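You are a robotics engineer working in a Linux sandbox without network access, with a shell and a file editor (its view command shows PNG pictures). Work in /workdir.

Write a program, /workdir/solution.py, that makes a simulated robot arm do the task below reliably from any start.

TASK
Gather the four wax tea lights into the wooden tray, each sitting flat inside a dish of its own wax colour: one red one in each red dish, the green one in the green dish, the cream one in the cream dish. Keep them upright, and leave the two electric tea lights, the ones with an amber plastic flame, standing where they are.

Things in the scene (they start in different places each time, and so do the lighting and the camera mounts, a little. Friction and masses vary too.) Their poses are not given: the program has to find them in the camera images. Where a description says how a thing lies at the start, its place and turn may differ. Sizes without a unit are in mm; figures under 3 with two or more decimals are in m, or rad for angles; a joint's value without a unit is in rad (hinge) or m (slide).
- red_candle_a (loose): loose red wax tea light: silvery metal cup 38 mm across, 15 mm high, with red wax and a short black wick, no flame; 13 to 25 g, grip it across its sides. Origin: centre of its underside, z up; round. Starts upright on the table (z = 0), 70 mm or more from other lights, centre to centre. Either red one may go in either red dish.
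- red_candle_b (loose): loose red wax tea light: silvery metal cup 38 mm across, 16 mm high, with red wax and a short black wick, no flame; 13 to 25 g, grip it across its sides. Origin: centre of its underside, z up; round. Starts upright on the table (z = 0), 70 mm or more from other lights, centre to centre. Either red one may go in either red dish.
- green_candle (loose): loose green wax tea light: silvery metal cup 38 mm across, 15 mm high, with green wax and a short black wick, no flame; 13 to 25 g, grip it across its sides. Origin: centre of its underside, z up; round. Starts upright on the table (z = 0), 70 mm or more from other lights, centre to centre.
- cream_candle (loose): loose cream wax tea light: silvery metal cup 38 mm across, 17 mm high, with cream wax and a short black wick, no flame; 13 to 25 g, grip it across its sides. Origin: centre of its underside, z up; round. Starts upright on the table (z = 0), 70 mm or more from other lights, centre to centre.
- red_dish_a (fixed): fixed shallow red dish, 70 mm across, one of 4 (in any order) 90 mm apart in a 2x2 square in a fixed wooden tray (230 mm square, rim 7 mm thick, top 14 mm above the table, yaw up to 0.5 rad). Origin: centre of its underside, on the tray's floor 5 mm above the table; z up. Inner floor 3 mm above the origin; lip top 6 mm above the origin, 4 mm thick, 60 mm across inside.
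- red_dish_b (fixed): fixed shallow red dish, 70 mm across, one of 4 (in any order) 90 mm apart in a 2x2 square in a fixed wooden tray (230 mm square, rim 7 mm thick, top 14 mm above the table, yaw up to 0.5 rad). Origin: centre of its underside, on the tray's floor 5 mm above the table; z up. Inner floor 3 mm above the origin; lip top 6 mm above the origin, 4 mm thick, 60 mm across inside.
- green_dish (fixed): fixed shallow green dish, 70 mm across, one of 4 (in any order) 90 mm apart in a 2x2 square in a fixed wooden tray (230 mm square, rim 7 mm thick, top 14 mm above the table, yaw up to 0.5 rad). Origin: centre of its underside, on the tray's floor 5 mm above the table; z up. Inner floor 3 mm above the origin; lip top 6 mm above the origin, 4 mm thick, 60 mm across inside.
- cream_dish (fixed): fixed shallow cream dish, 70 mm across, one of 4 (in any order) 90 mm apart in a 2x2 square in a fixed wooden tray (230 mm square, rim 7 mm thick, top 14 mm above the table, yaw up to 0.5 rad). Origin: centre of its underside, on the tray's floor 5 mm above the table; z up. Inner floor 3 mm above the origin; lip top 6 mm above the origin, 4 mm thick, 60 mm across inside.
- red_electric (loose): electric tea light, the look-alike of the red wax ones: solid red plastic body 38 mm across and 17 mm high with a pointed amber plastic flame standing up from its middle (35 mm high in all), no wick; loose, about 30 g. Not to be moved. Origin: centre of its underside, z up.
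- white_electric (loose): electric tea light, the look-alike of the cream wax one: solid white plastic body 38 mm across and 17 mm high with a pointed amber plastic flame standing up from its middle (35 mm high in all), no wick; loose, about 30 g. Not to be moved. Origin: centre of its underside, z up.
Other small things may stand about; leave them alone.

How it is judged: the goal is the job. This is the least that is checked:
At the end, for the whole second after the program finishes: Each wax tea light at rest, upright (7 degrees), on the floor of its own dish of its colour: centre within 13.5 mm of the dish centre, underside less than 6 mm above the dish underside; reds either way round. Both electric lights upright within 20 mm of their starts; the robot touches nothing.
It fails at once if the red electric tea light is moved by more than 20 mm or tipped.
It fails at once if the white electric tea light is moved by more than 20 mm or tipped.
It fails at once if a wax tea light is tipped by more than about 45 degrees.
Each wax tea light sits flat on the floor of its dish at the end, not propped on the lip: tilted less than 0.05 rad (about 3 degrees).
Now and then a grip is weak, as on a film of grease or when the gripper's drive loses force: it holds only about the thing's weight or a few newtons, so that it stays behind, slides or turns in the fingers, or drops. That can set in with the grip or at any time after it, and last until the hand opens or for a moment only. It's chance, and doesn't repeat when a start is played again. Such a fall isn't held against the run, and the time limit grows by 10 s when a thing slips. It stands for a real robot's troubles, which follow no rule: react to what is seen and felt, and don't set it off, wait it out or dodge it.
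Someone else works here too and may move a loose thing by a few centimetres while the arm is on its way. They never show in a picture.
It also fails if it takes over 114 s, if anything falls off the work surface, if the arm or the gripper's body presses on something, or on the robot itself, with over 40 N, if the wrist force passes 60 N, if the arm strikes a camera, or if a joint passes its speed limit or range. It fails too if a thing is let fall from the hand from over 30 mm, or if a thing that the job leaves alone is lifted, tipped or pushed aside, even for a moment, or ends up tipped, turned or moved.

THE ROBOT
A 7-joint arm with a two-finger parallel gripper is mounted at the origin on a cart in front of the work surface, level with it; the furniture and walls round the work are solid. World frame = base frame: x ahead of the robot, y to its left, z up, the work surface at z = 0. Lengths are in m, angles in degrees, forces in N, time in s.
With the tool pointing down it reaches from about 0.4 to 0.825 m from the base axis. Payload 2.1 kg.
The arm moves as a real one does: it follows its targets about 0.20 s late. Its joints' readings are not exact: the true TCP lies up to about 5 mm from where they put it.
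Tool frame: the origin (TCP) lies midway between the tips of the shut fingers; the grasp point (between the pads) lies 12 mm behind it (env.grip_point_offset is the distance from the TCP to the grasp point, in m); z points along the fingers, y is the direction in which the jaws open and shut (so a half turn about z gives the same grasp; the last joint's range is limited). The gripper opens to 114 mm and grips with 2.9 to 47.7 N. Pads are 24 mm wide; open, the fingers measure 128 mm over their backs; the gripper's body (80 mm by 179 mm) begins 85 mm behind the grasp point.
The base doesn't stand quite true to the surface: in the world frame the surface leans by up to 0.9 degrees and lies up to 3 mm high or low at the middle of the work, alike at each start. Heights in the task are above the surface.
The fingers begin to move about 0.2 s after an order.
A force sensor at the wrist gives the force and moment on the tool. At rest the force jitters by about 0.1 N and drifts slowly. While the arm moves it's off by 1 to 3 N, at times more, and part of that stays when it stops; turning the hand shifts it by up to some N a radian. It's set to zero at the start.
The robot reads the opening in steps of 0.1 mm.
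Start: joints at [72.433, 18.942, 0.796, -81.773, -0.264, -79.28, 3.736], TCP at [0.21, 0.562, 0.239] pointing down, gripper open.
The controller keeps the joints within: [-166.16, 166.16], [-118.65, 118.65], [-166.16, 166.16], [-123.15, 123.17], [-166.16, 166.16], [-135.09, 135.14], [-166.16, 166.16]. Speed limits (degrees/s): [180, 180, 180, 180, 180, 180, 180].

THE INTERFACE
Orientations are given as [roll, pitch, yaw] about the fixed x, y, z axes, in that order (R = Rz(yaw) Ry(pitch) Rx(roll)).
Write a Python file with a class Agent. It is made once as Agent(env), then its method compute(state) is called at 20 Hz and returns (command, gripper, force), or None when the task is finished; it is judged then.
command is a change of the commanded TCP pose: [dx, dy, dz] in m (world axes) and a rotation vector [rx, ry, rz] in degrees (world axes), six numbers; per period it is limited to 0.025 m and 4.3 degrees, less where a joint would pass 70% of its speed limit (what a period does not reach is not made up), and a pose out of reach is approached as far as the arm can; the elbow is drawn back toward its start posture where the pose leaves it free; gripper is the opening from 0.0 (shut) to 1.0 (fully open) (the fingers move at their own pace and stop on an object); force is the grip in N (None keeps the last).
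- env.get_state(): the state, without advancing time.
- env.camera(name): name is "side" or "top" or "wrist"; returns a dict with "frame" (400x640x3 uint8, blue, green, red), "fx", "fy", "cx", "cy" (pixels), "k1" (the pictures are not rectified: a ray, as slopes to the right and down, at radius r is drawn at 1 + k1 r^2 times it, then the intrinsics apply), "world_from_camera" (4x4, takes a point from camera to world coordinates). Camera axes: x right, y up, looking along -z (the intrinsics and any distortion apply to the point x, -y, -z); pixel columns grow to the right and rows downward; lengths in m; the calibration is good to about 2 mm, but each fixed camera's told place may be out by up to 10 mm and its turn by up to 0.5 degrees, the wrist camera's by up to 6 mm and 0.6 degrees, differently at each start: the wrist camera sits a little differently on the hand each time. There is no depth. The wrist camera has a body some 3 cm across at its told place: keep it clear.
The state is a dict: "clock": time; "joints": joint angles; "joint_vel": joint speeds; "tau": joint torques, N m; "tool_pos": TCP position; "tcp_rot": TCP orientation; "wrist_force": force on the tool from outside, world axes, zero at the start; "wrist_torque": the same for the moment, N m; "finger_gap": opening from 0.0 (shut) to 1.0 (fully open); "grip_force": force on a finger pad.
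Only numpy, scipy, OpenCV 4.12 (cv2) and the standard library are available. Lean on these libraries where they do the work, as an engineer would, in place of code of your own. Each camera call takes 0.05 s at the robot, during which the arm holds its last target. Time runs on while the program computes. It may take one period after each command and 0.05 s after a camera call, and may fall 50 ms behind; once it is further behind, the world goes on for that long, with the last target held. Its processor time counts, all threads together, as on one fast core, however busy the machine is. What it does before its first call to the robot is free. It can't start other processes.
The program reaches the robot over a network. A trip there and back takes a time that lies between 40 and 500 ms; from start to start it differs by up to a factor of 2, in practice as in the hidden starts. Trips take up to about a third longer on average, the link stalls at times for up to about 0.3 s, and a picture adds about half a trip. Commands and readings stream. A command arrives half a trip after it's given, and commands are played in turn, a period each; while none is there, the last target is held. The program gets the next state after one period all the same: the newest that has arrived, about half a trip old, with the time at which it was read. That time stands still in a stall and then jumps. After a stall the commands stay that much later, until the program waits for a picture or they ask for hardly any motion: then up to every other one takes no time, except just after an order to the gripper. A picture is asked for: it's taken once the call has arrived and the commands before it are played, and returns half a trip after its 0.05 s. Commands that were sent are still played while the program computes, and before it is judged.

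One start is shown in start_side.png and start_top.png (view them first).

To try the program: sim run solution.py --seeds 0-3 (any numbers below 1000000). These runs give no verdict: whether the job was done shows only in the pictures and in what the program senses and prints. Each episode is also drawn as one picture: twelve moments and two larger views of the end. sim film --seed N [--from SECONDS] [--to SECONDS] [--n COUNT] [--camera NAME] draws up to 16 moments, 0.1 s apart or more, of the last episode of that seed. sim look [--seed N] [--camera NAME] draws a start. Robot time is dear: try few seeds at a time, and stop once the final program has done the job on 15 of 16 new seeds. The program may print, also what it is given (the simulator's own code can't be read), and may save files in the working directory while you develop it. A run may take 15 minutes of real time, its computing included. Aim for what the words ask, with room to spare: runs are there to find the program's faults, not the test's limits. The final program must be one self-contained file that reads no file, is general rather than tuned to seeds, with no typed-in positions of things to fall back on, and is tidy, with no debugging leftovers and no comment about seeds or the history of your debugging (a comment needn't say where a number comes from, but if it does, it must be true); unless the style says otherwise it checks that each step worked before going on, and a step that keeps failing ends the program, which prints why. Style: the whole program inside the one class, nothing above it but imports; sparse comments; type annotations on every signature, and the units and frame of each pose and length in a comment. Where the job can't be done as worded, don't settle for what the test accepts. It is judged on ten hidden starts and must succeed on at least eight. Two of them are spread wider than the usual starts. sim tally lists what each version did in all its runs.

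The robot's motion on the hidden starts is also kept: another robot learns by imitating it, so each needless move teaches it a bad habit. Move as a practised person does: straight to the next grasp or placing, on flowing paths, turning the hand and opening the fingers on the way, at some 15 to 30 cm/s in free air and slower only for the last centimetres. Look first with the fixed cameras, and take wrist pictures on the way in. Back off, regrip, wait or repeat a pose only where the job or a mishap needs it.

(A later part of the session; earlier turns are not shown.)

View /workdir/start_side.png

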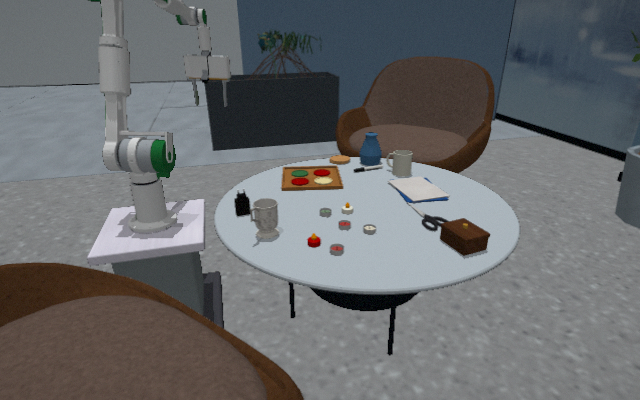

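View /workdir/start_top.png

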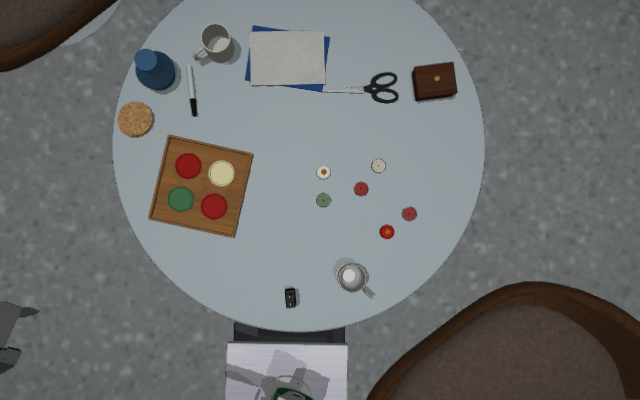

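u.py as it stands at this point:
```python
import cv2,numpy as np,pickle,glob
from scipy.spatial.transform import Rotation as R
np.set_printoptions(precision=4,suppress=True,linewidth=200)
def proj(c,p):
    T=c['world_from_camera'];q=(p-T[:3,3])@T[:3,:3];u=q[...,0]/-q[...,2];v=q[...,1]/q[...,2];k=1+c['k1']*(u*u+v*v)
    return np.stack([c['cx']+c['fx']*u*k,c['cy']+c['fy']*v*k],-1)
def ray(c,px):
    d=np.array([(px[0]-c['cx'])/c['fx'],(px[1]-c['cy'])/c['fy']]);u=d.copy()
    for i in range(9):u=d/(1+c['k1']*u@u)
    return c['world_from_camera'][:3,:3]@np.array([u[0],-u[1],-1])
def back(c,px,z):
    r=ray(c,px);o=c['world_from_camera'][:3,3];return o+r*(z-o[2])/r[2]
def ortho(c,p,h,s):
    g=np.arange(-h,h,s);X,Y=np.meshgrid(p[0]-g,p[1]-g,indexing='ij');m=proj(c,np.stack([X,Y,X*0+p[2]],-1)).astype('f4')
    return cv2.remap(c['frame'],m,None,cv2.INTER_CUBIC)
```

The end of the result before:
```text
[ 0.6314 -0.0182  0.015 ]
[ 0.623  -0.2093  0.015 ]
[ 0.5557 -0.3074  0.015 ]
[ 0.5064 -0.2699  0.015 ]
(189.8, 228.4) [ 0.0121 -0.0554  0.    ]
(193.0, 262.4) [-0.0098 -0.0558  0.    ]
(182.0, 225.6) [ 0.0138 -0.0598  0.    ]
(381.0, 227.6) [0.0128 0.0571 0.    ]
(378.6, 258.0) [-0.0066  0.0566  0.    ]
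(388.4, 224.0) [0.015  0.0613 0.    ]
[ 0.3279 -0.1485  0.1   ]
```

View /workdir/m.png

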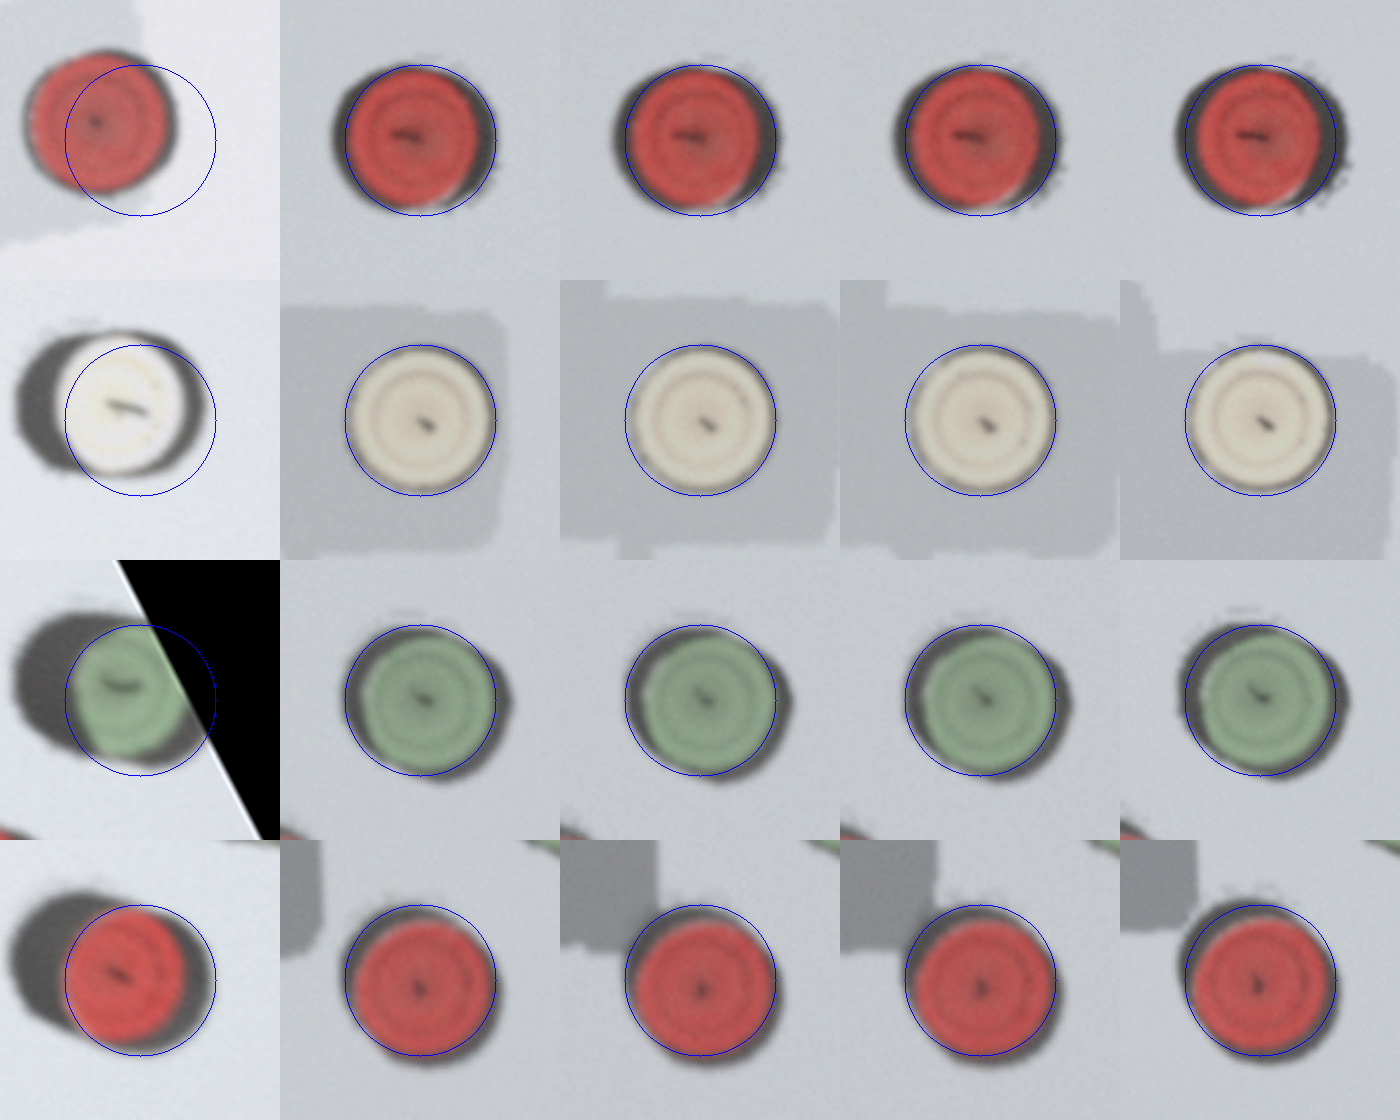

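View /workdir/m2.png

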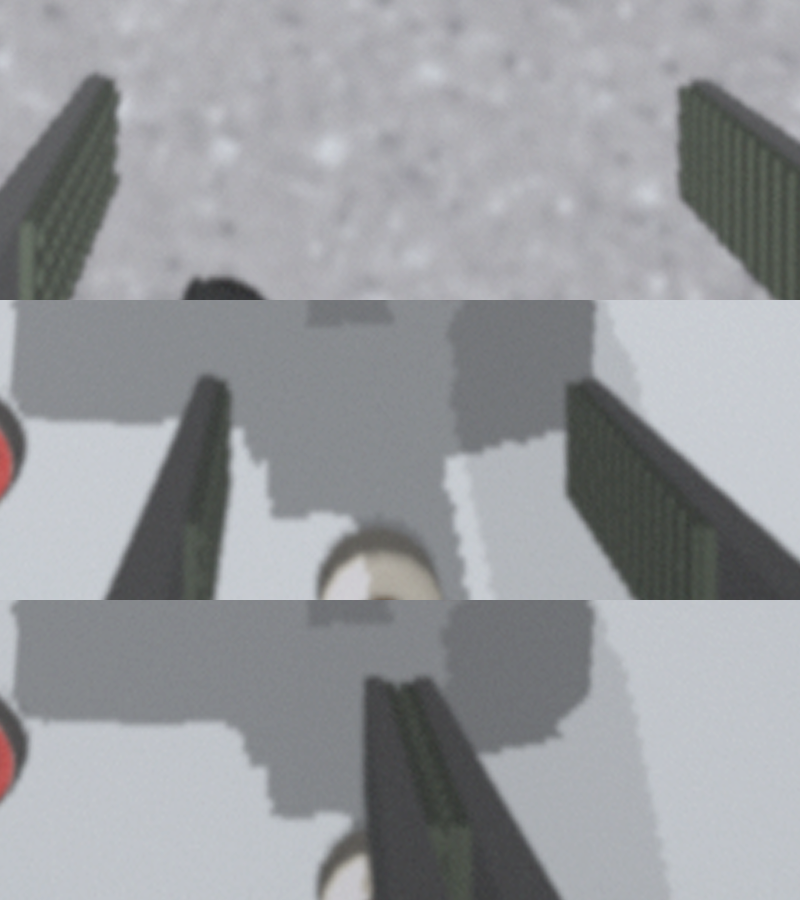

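```bash
cd /workdir; cat > t1.py <<'E'
from u import *
from scipy import ndimage
P,L=pickle.load(open(glob.glob('d/probe*')[0],'rb'))
top=P[0][1]
def rings(img,rad,res):
    l=cv2.GaussianBlur(np.log(img+12),(0,0),1.0)
    gx=cv2.Sobel(l,-1,1,0,scale=1/8);gy=cv2.Sobel(l,-1,0,1,scale=1/8)
    a=(gx*gx-gy*gy).sum(2);b=(2*gx*gy).sum(2);e=(gx*gx+gy*gy).sum(2)+(10*res)**2
    n=int(rad/res+4);y,x=np.mgrid[-n:n+1,-n:n+1];t=np.arctan2(y,x)
    k=np.exp(-.5*((np.hypot(x,y)*res-rad)/.0015)**2);k/=k.sum()
    return cv2.filter2D(a/e,-1,k*np.cos(2*t))+cv2.filter2D(b/e,-1,k*np.sin(2*t))
res=.0015
out=[]
for s in range(80):
    c=dict(top,frame=cv2.imread(f'looks/top_{s}.png'))
    o=ortho(c,[.6,0,.014],.5,res).astype('f4')
    px=o[::4,::4].reshape(-1,3);g=px[px.min(1)>.75*px.max(1)];white=np.median(g[g.sum(1)>=np.median(g.sum(1))],0)
    o=o/white*180
    sc=rings(o,.0185,res)
    pk=np.argwhere((sc==ndimage.maximum_filter(sc,15))&(sc>.3))
    r=[]
    for i,j in pk:
        x,y=1.1-i*res,.5-j*res
        if not .33<np.hypot(x,y)<.85 or min(i,j)<30 or max(i,j)>635: continue
        p=np.log(o[i-25:i+26,j-25:j+26]+12);d=np.hypot(*np.mgrid[-25:26,-25:26])*res
        an=np.median(p[(d>.009)&(d<.014)],0);am=(p[...,1]-p[...,0]);sur=np.median(p[(d>.027)&(d<.036)],0)
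        r.append((sc[i,j],x,y,an[2]-an[1],am[d<.004].mean()-(an[1]-an[0]),an[1]-np.log(192),sur[1]-np.log(192),sur[2]-sur[0]))
    r=np.array(sorted(r,reverse=True));out.append(r)
    print(s,len(r),r[:9,0].round(2))
    if s in (15,20,52,64,70,71,79): print(r[:9].round(2))
a=np.vstack([r[:6] for r in out]);print(np.sort(a[:,3]).round(2));print(np.sort(a[:,4]).round(2));print(a.min(0),a.max(0), np.hypot(a[:,1],a[:,2]).min(),np.hypot(a[:,1],a[:,2]).max())
E
python3 t1.py
```

```text
0 40 [0.97 0.94 0.93 0.82 0.79 0.75 0.43 0.42 0.42]
1 40 [0.96 0.94 0.88 0.8  0.78 0.71 0.69 0.42 0.38]
2 40 [0.97 0.94 0.92 0.76 0.71 0.6  0.43 0.43 0.39]
3 42 [0.96 0.96 0.95 0.8  0.77 0.74 0.73 0.43 0.42]
4 42 [0.96 0.94 0.93 0.8  0.75 0.62 0.54 0.53 0.45]
5 45 [0.97 0.93 0.92 0.78 0.78 0.67 0.61 0.51 0.45]
6 40 [0.98 0.95 0.95 0.76 0.7  0.62 0.55 0.43 0.39]
7 37 [0.96 0.95 0.93 0.84 0.77 0.7  0.47 0.42 0.41]
8 37 [0.97 0.95 0.94 0.82 0.77 0.71 0.44 0.44 0.44]
9 45 [0.96 0.95 0.94 0.75 0.71 0.69 0.45 0.43 0.4 ]
10 36 [0.98 0.95 0.94 0.81 0.72 0.66 0.44 0.43 0.42]
11 44 [0.97 0.94 0.94 0.78 0.77 0.77 0.75 0.51 0.48]
12 46 [0.97 0.95 0.95 0.84 0.73 0.67 0.66 0.53 0.44]
13 42 [0.98 0.95 0.94 0.8  0.79 0.72 0.45 0.44 0.4 ]
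14 49 [0.97 0.93 0.92 0.75 0.75 0.47 0.44 0.44 0.41]
15 43 [0.96 0.94 0.93 0.76 0.75 0.66 0.55 0.46 0.42]
[[ 0.96  0.48 -0.24  0.75  0.42 -0.76  0.01 -0.01]
 [ 0.94  0.44 -0.39  0.7   0.01 -0.81  0.   -0.01]
 [ 0.93  0.53 -0.19  0.59  0.01 -0.69  0.01 -0.01]
 [ 0.76  0.56 -0.03 -0.14 -0.01 -0.23  0.01 -0.01]
 [ 0.75  0.67 -0.22  0.   -0.01  0.01  0.01 -0.01]
 [ 0.66  0.35 -0.16  0.   -0.    0.   -0.33  0.01]
 [ 0.55  0.59 -0.15  0.02  0.2  -0.06  0.01  0.  ]
 [ 0.46  0.53  0.15  0.34  0.   -0.47 -0.52  0.69]
 [ 0.42  0.25 -0.42 -0.    0.   -0.46 -0.45 -0.02]]
16 49 [0.97 0.93 0.93 0.81 0.8  0.61 0.51 0.44 0.4 ]
17 43 [0.97 0.96 0.95 0.77 0.75 0.72 0.43 0.42 0.4 ]
18 43 [0.96 0.95 0.95 0.83 0.78 0.71 0.45 0.44 0.44]
19 40 [0.97 0.94 0.91 0.83 0.74 0.73 0.72 0.53 0.44]
20 43 [0.93 0.91 0.88 0.74 0.72 0.69 0.69 0.64 0.43]
[[ 0.93  0.48 -0.36  0.65  0.18 -0.7  -0.01 -0.  ]
 [ 0.91  0.38 -0.24  0.56  0.01 -0.66  0.    0.  ]
 [ 0.88  0.48 -0.13  0.8   0.01 -0.89  0.01 -0.01]
 [ 0.74  0.68 -0.04  0.07  0.01  0.03  0.01 -0.01]
 [ 0.72  0.69 -0.17 -0.13 -0.01 -0.28  0.   -0.01]
 [ 0.69  0.69 -0.03  0.06  0.03 -0.22  0.01 -0.01]
 [ 0.69  0.53 -0.26  0.05  0.45  0.17  0.01  0.  ]
 [ 0.64  0.69 -0.15 -0.01  0.2  -0.49  0.   -0.01]
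 [ 0.43  0.46  0.2   0.42 -0.   -0.68 -0.68  0.84]]
21 39 [0.96 0.93 0.89 0.76 0.71 0.67 0.5  0.45 0.41]
22 46 [0.98 0.96 0.93 0.83 0.7  0.68 0.67 0.53 0.42]
23 42 [0.97 0.95 0.93 0.82 0.71 0.66 0.44 0.42 0.42]
24 50 [0.96 0.94 0.91 0.8  0.72 0.63 0.57 0.44 0.42]
25 42 [0.96 0.93 0.93 0.82 0.79 0.75 0.44 0.43 0.43]
26 41 [0.98 0.94 0.93 0.76 0.73 0.73 0.49 0.45 0.43]
27 41 [0.97 0.94 0.92 0.83 0.76 0.68 0.48 0.43 0.41]
28 41 [0.97 0.93 0.91 0.78 0.76 0.7  0.46 0.46 0.42]
29 43 [0.96 0.95 0.93 0.85 0.76 0.73 0.53 0.47 0.43]
30 42 [0.97 0.93 0.89 0.77 0.77 0.69 0.44 0.4  0.38]
31 47 [0.94 0.91 0.9  0.75 0.74 0.73 0.66 0.44 0.44]
32 43 [0.96 0.95 0.94 0.77 0.62 0.51 0.42 0.41 0.4 ]
33 50 [0.96 0.94 0.9  0.72 0.71 0.62 0.51 0.45 0.44]
34 38 [0.96 0.95 0.91 0.78 0.78 0.68 0.42 0.41 0.4 ]
35 37 [0.97 0.95 0.94 0.77 0.74 0.68 0.48 0.43 0.41]
36 47 [0.97 0.96 0.93 0.83 0.77 0.65 0.52 0.44 0.44]
37 49 [0.98 0.96 0.92 0.84 0.7  0.63 0.52 0.45 0.45]
38 44 [0.97 0.94 0.93 0.7  0.68 0.64 0.45 0.44 0.42]
39 44 [0.97 0.95 0.92 0.8  0.74 0.74 0.7  0.43 0.4 ]
40 42 [0.97 0.95 0.94 0.79 0.77 0.76 0.49 0.42 0.41]
41 43 [0.97 0.95 0.95 0.79 0.78 0.76 0.74 0.51 0.44]
42 42 [0.96 0.95 0.92 0.78 0.72 0.71 0.51 0.48 0.46]
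43 44 [0.97 0.95 0.92 0.84 0.71 0.62 0.43 0.43 0.4 ]
44 39 [0.98 0.93 0.92 0.76 0.75 0.74 0.44 0.42 0.41]
45 48 [0.97 0.94 0.92 0.78 0.75 0.74 0.5  0.46 0.44]
46 44 [0.95 0.94 0.93 0.78 0.75 0.63 0.42 0.4  0.38]
47 43 [0.98 0.96 0.94 0.84 0.79 0.75 0.45 0.43 0.42]
48 49 [0.98 0.96 0.92 0.8  0.74 0.73 0.69 0.51 0.45]
49 42 [0.97 0.93 0.92 0.81 0.81 0.74 0.46 0.44 0.43]
50 46 [0.97 0.93 0.9  0.77 0.75 0.63 0.46 0.43 0.42]
51 43 [0.98 0.95 0.93 0.83 0.73 0.72 0.66 0.42 0.4 ]
52 42 [0.98 0.96 0.93 0.89 0.84 0.72 0.65 0.54 0.45]
[[ 0.98  0.51 -0.4   1.58  1.17 -1.66 -0.01 -0.01]
 [ 0.96  0.53 -0.21  0.92  0.01 -1.02 -0.01 -0.01]
 [ 0.93  0.63 -0.15  0.82  0.01 -0.98 -0.04 -0.  ]
 [ 0.89  0.47 -0.26 -0.13 -0.02 -0.32 -0.02 -0.  ]
 [ 0.84  0.64 -0.08  0.05  1.31  0.14  0.01 -0.01]
 [ 0.72  0.35 -0.15  0.06  0.   -0.2  -0.25  0.11]
 [ 0.65  0.56 -0.12  0.07  0.    0.03  0.   -0.01]
 [ 0.54  0.81 -0.25 -0.01 -0.   -0.08 -0.27 -0.  ]
 [ 0.45  0.77  0.24 -0.01  0.   -0.27 -0.01 -0.01]]
53 42 [0.96 0.92 0.74 0.71 0.7  0.43 0.42 0.4  0.38]
54 46 [0.97 0.95 0.93 0.81 0.67 0.67 0.61 0.51 0.45]
55 44 [0.98 0.94 0.93 0.79 0.78 0.76 0.6  0.47 0.44]
56 38 [0.98 0.94 0.93 0.8  0.73 0.72 0.45 0.44 0.44]
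57 50 [0.97 0.95 0.95 0.81 0.78 0.73 0.54 0.46 0.44]
58 40 [0.97 0.94 0.92 0.79 0.73 0.69 0.43 0.4  0.39]
59 43 [0.98 0.96 0.95 0.85 0.73 0.56 0.54 0.45 0.43]
60 39 [0.97 0.96 0.93 0.79 0.77 0.75 0.44 0.42 0.41]
61 46 [0.97 0.95 0.94 0.77 0.74 0.7  0.42 0.42 0.41]
62 42 [0.98 0.95 0.95 0.73 0.67 0.61 0.56 0.54 0.47]
63 40 [0.96 0.92 0.89 0.78 0.76 0.66 0.42 0.41 0.4 ]
64 44 [0.97 0.95 0.95 0.83 0.8  0.57 0.51 0.5  0.47]
[[ 0.97  0.67 -0.18  1.14  1.26 -1.15  0.01  0.  ]
 [ 0.95  0.54 -0.2   0.91  0.02 -1.04  0.01  0.  ]
 [ 0.95  0.57 -0.26  0.8   0.02 -0.91  0.01  0.  ]
 [ 0.83  0.38 -0.24 -0.18 -0.01 -0.26  0.    0.  ]
 [ 0.8   0.49 -0.38 -0.   -0.02 -0.01  0.    0.  ]
 [ 0.57  0.59 -0.13  0.01  0.64 -0.01  0.01  0.  ]
 [ 0.51  0.79 -0.29 -0.01  0.02 -0.97 -0.01 -0.  ]
 [ 0.5   0.75  0.4   0.31  0.   -0.37 -0.35  0.56]
 [ 0.47  0.58  0.3   0.39  0.01 -0.44 -0.5   0.87]]
65 41 [0.96 0.92 0.91 0.8  0.72 0.72 0.64 0.5  0.42]
66 44 [0.97 0.95 0.91 0.77 0.74 0.69 0.47 0.42 0.39]
67 46 [0.97 0.93 0.93 0.79 0.78 0.78 0.49 0.44 0.44]
68 50 [0.97 0.94 0.92 0.81 0.78 0.75 0.69 0.49 0.46]
69 39 [0.97 0.94 0.92 0.77 0.77 0.75 0.54 0.45 0.44]
70 48 [0.97 0.97 0.94 0.84 0.75 0.68 0.56 0.45 0.44]
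[[ 0.97  0.69 -0.15  0.96  0.66 -0.99  0.   -0.01]
 [ 0.97  0.47 -0.38  0.72  0.   -0.83  0.   -0.01]
 [ 0.94  0.65 -0.25  0.63  0.   -0.72  0.   -0.01]
 [ 0.84  0.43 -0.14 -0.11 -0.01 -0.34  0.01 -0.01]
 [ 0.75  0.49 -0.2   0.05  0.57  0.12 -0.02 -0.  ]
 [ 0.68  0.49 -0.04  0.06 -0.   -0.19 -0.25 -0.  ]
 [ 0.56  0.56  0.14 -0.32 -0.   -0.42 -0.64  0.43]
 [ 0.45  0.64  0.14  0.34  0.01 -0.58 -0.6   0.67]
 [ 0.44  0.81 -0.23 -0.01 -0.   -0.11 -0.22 -0.  ]]
71 38 [0.96 0.94 0.92 0.81 0.78 0.74 0.41 0.4  0.38]
[[ 0.96  0.65 -0.14  0.65  0.28 -0.66  0.01  0.  ]
 [ 0.94  0.48 -0.27  0.38  0.01 -0.47  0.01 -0.01]
 [ 0.92  0.5  -0.35  0.37  0.   -0.46  0.   -0.01]
 [ 0.81  0.49 -0.15 -0.07 -0.02 -0.2   0.01 -0.  ]
 [ 0.78  0.65 -0.31  0.05 -0.01  0.04  0.01 -0.01]
 [ 0.74  0.42 -0.16  0.02  0.16  0.13  0.02 -0.01]
 [ 0.41  0.55  0.14  0.35 -0.02 -0.5  -0.47  0.63]
 [ 0.4   0.7  -0.03  0.31  0.   -0.45 -0.48  0.57]
 [ 0.38  0.26 -0.41  0.02  0.   -0.34 -0.33  0.05]]
72 36 [0.96 0.93 0.93 0.74 0.73 0.73 0.46 0.44 0.4 ]
73 44 [0.98 0.96 0.92 0.79 0.76 0.71 0.54 0.46 0.44]
74 44 [0.97 0.94 0.9  0.78 0.77 0.7  0.68 0.45 0.43]
75 41 [0.96 0.96 0.93 0.77 0.75 0.74 0.54 0.46 0.45]
76 53 [0.97 0.95 0.94 0.82 0.79 0.74 0.7  0.45 0.44]
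77 47 [0.96 0.93 0.9  0.76 0.74 0.66 0.48 0.44 0.41]
78 44 [0.97 0.94 0.94 0.76 0.74 0.69 0.62 0.56 0.49]
79 46 [0.98 0.96 0.95 0.84 0.75 0.71 0.63 0.53 0.44]
[[ 0.98  0.46 -0.23  0.86  0.47 -0.85  0.02 -0.01]
 [ 0.96  0.57 -0.35  0.61  0.01 -0.72 -0.01 -0.01]
 [ 0.95  0.62 -0.21  0.65  0.01 -0.76 -0.01 -0.01]
 [ 0.84  0.49 -0.35 -0.12 -0.02 -0.26 -0.01 -0.01]
 [ 0.75  0.48 -0.13  0.02  0.27  0.15  0.02 -0.  ]
 [ 0.71  0.64 -0.09  0.06 -0.    0.05  0.    0.  ]
 [ 0.63  0.32 -0.14  0.02  0.    0.15 -0.29  0.04]
 [ 0.53  0.79 -0.26  0.01  0.   -0.74 -0.04 -0.  ]
 [ 0.44  0.73  0.39  0.28  0.01 -0.39 -0.35  0.58]]
[-0.2  -0.18 -0.17 -0.16 -0.15 -0.15 -0.14 -0.14 -0.14 -0.14 -0.14 -0.14 -0.14 -0.14 -0.14 -0.14 -0.14 -0.14 -0.14 -0.14 -0.14 -0.14 -0.13 -0.13 -0.13 -0.13 -0.13 -0.13 -0.13 -0.13 -0.13 -0.13 -0.13
 -0.13 -0.13 -0.13 -0.13 -0.13 -0.13 -0.13 -0.13 -0.13 -0.13 -0.13 -0.13 -0.13 -0.13 -0.13 -0.13 -0.13 -0.13 -0.13 -0.12 -0.12 -0.12 -0.12 -0.12 -0.12 -0.12 -0.12 -0.12 -0.12 -0.11 -0.11 -0.11 -0.11
 -0.11 -0.11 -0.11 -0.11 -0.11 -0.11 -0.1  -0.1  -0.1  -0.1  -0.1  -0.07 -0.01 -0.01 -0.01 -0.   -0.   -0.    0.    0.    0.    0.    0.    0.    0.    0.01  0.01  0.01  0.01  0.01  0.01  0.01  0.01
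  0.01  0.01  0.01  0.02  0.02  0.02  0.02  0.02  0.02  0.02  0.02  0.02  0.02  0.02  0.02  0.03  0.03  0.03  0.03  0.03  0.03  0.03  0.03  0.03  0.03  0.03  0.03  0.04  0.04  0.04  0.04  0.04  0.04
  0.04  0.04  0.04  0.04  0.04  0.04  0.04  0.04  0.04  0.04  0.04  0.04  0.04  0.04  0.04  0.04  0.04  0.04  0.04  0.04  0.04  0.04  0.04  0.05  0.05  0.05  0.05  0.05  0.05  0.05  0.05  0.05  0.05
  0.05  0.05  0.05  0.05  0.05  0.05  0.05  0.05  0.05  0.05  0.05  0.05  0.05  0.05  0.05  0.05  0.05  0.05  0.06  0.06  0.06  0.06  0.06  0.06  0.06  0.06  0.06  0.06  0.06  0.06  0.06  0.06  0.06
  0.06  0.06  0.06  0.06  0.06  0.06  0.06  0.06  0.06  0.07  0.07  0.07  0.07  0.07  0.07  0.07  0.07  0.07  0.07  0.07  0.07  0.07  0.07  0.07  0.07  0.07  0.07  0.07  0.07  0.07  0.07  0.07  0.07
  0.07  0.07  0.08  0.08  0.08  0.08  0.08  0.09  0.1   0.17  0.37  0.38  0.56  0.56  0.57  0.58  0.59  0.59  0.59  0.6   0.6   0.61  0.61  0.61  0.61  0.62  0.62  0.63  0.63  0.63  0.64  0.64  0.64
  0.65  0.65  0.65  0.65  0.66  0.66  0.67  0.68  0.68  0.68  0.68  0.69  0.69  0.69  0.69  0.69  0.7   0.7   0.7   0.7   0.7   0.7   0.71  0.71  0.72  0.72  0.72  0.73  0.74  0.75  0.75  0.76  0.79
  0.79  0.79  0.8   0.8   0.8   0.8   0.8   0.81  0.81  0.81  0.81  0.81  0.81  0.81  0.81  0.82  0.82  0.82  0.82  0.82  0.82  0.82  0.82  0.82  0.82  0.82  0.82  0.82  0.83  0.83  0.83  0.83  0.83
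  0.83  0.83  0.83  0.83  0.83  0.83  0.83  0.83  0.83  0.84  0.84  0.84  0.84  0.84  0.84  0.84  0.84  0.84  0.84  0.84  0.84  0.84  0.85  0.85  0.85  0.86  0.86  0.86  0.87  0.87  0.88  0.88  0.89
  0.9   0.9   0.91  0.91  0.91  0.91  0.92  0.92  0.92  0.92  0.92  0.92  0.92  0.93  0.93  0.93  0.93  0.93  0.93  0.93  0.93  0.93  0.93  0.93  0.94  0.94  0.94  0.94  0.94  0.94  0.94  0.94  0.94
  0.94  0.94  0.94  0.94  0.94  0.94  0.94  0.94  0.94  0.95  0.95  0.95  0.95  0.95  0.95  0.95  0.95  0.95  0.95  0.96  0.96  0.96  0.96  0.97  0.97  0.98  1.    1.02  1.02  1.03  1.03  1.08  1.08
  1.12  1.13  1.14  1.14  1.16  1.18  1.2   1.2   1.21  1.22  1.23  1.26  1.26  1.27  1.28  1.29  1.31  1.31  1.33  1.33  1.33  1.34  1.35  1.36  1.38  1.4   1.4   1.4   1.4   1.42  1.42  1.44  1.45
  1.45  1.45  1.51  1.51  1.51  1.51  1.52  1.53  1.56  1.56  1.58  1.58  1.58  1.59  1.59  1.6   1.6   1.66]
[-0.02 -0.02 -0.02 -0.02 -0.02 -0.02 -0.02 -0.02 -0.02 -0.02 -0.02 -0.02 -0.02 -0.02 -0.02 -0.02 -0.02 -0.02 -0.02 -0.02 -0.01 -0.01 -0.01 -0.01 -0.01 -0.01 -0.01 -0.01 -0.01 -0.01 -0.01 -0.01 -0.01
 -0.01 -0.01 -0.01 -0.01 -0.01 -0.01 -0.01 -0.01 -0.01 -0.01 -0.01 -0.01 -0.01 -0.01 -0.01 -0.01 -0.01 -0.01 -0.01 -0.01 -0.01 -0.01 -0.01 -0.01 -0.01 -0.01 -0.01 -0.01 -0.01 -0.01 -0.01 -0.01 -0.01
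 -0.01 -0.01 -0.01 -0.01 -0.01 -0.01 -0.01 -0.01 -0.01 -0.01 -0.01 -0.01 -0.01 -0.   -0.   -0.   -0.   -0.   -0.   -0.   -0.   -0.   -0.   -0.   -0.   -0.   -0.   -0.   -0.   -0.   -0.   -0.   -0.
 -0.   -0.   -0.   -0.   -0.   -0.   -0.   -0.   -0.   -0.   -0.   -0.   -0.   -0.   -0.   -0.   -0.   -0.   -0.   -0.   -0.   -0.   -0.   -0.   -0.   -0.   -0.   -0.   -0.   -0.   -0.   -0.   -0.
 -0.   -0.   -0.   -0.    0.    0.    0.    0.    0.    0.    0.    0.    0.    0.    0.    0.    0.    0.    0.    0.    0.    0.    0.    0.    0.    0.    0.    0.    0.    0.    0.    0.    0.
  0.    0.    0.    0.    0.    0.    0.    0.    0.    0.    0.    0.    0.    0.    0.    0.    0.    0.    0.    0.    0.    0.    0.    0.    0.    0.    0.    0.    0.    0.    0.    0.    0.
  0.    0.    0.    0.    0.    0.    0.    0.    0.    0.01  0.01  0.01  0.01  0.01  0.01  0.01  0.01  0.01  0.01  0.01  0.01  0.01  0.01  0.01  0.01  0.01  0.01  0.01  0.01  0.01  0.01  0.01  0.01
  0.01  0.01  0.01  0.01  0.01  0.01  0.01  0.01  0.01  0.01  0.01  0.01  0.01  0.01  0.01  0.01  0.01  0.01  0.01  0.01  0.01  0.01  0.01  0.01  0.01  0.01  0.01  0.01  0.01  0.01  0.01  0.01  0.01
  0.01  0.01  0.01  0.01  0.01  0.01  0.01  0.01  0.01  0.01  0.01  0.01  0.01  0.01  0.01  0.01  0.01  0.01  0.01  0.01  0.01  0.01  0.01  0.01  0.01  0.01  0.01  0.01  0.02  0.02  0.02  0.02  0.02
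  0.02  0.02  0.02  0.02  0.02  0.02  0.02  0.02  0.02  0.02  0.02  0.02  0.02  0.02  0.02  0.02  0.02  0.02  0.02  0.02  0.02  0.02  0.02  0.02  0.02  0.02  0.02  0.02  0.02  0.02  0.02  0.02  0.03
  0.03  0.03  0.03  0.03  0.04  0.04  0.04  0.06  0.07  0.08  0.09  0.16  0.18  0.21  0.22  0.22  0.23  0.24  0.25  0.27  0.28  0.28  0.28  0.28  0.29  0.3   0.3   0.32  0.34  0.36  0.37  0.37  0.37
  0.38  0.42  0.43  0.44  0.44  0.44  0.45  0.45  0.46  0.46  0.46  0.47  0.47  0.5   0.52  0.52  0.52  0.52  0.53  0.54  0.54  0.55  0.55  0.56  0.57  0.58  0.59  0.59  0.6   0.61  0.62  0.63  0.63
  0.64  0.64  0.65  0.65  0.65  0.66  0.67  0.67  0.68  0.69  0.7   0.71  0.8   0.82  0.87  0.87  0.91  0.94  0.95  0.96  0.97  0.98  0.99  1.03  1.04  1.06  1.07  1.07  1.07  1.07  1.08  1.08  1.08
  1.1   1.11  1.12  1.13  1.13  1.15  1.16  1.16  1.16  1.17  1.17  1.18  1.18  1.18  1.19  1.2   1.2   1.2   1.21  1.22  1.22  1.22  1.22  1.22  1.22  1.22  1.22  1.23  1.23  1.23  1.23  1.23  1.23
  1.23  1.24  1.24  1.25  1.25  1.25  1.25  1.26  1.26  1.26  1.26  1.26  1.29  1.3   1.31  1.31  1.33  1.38]
[ 0.4314  0.245  -0.4435 -0.2    -0.0243 -1.7165 -0.583  -0.0265] [0.9833 0.806  0.0065 1.663  1.3776 0.258  0.0516 0.1152] 0.3518469127333649 0.8425593450908964
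```

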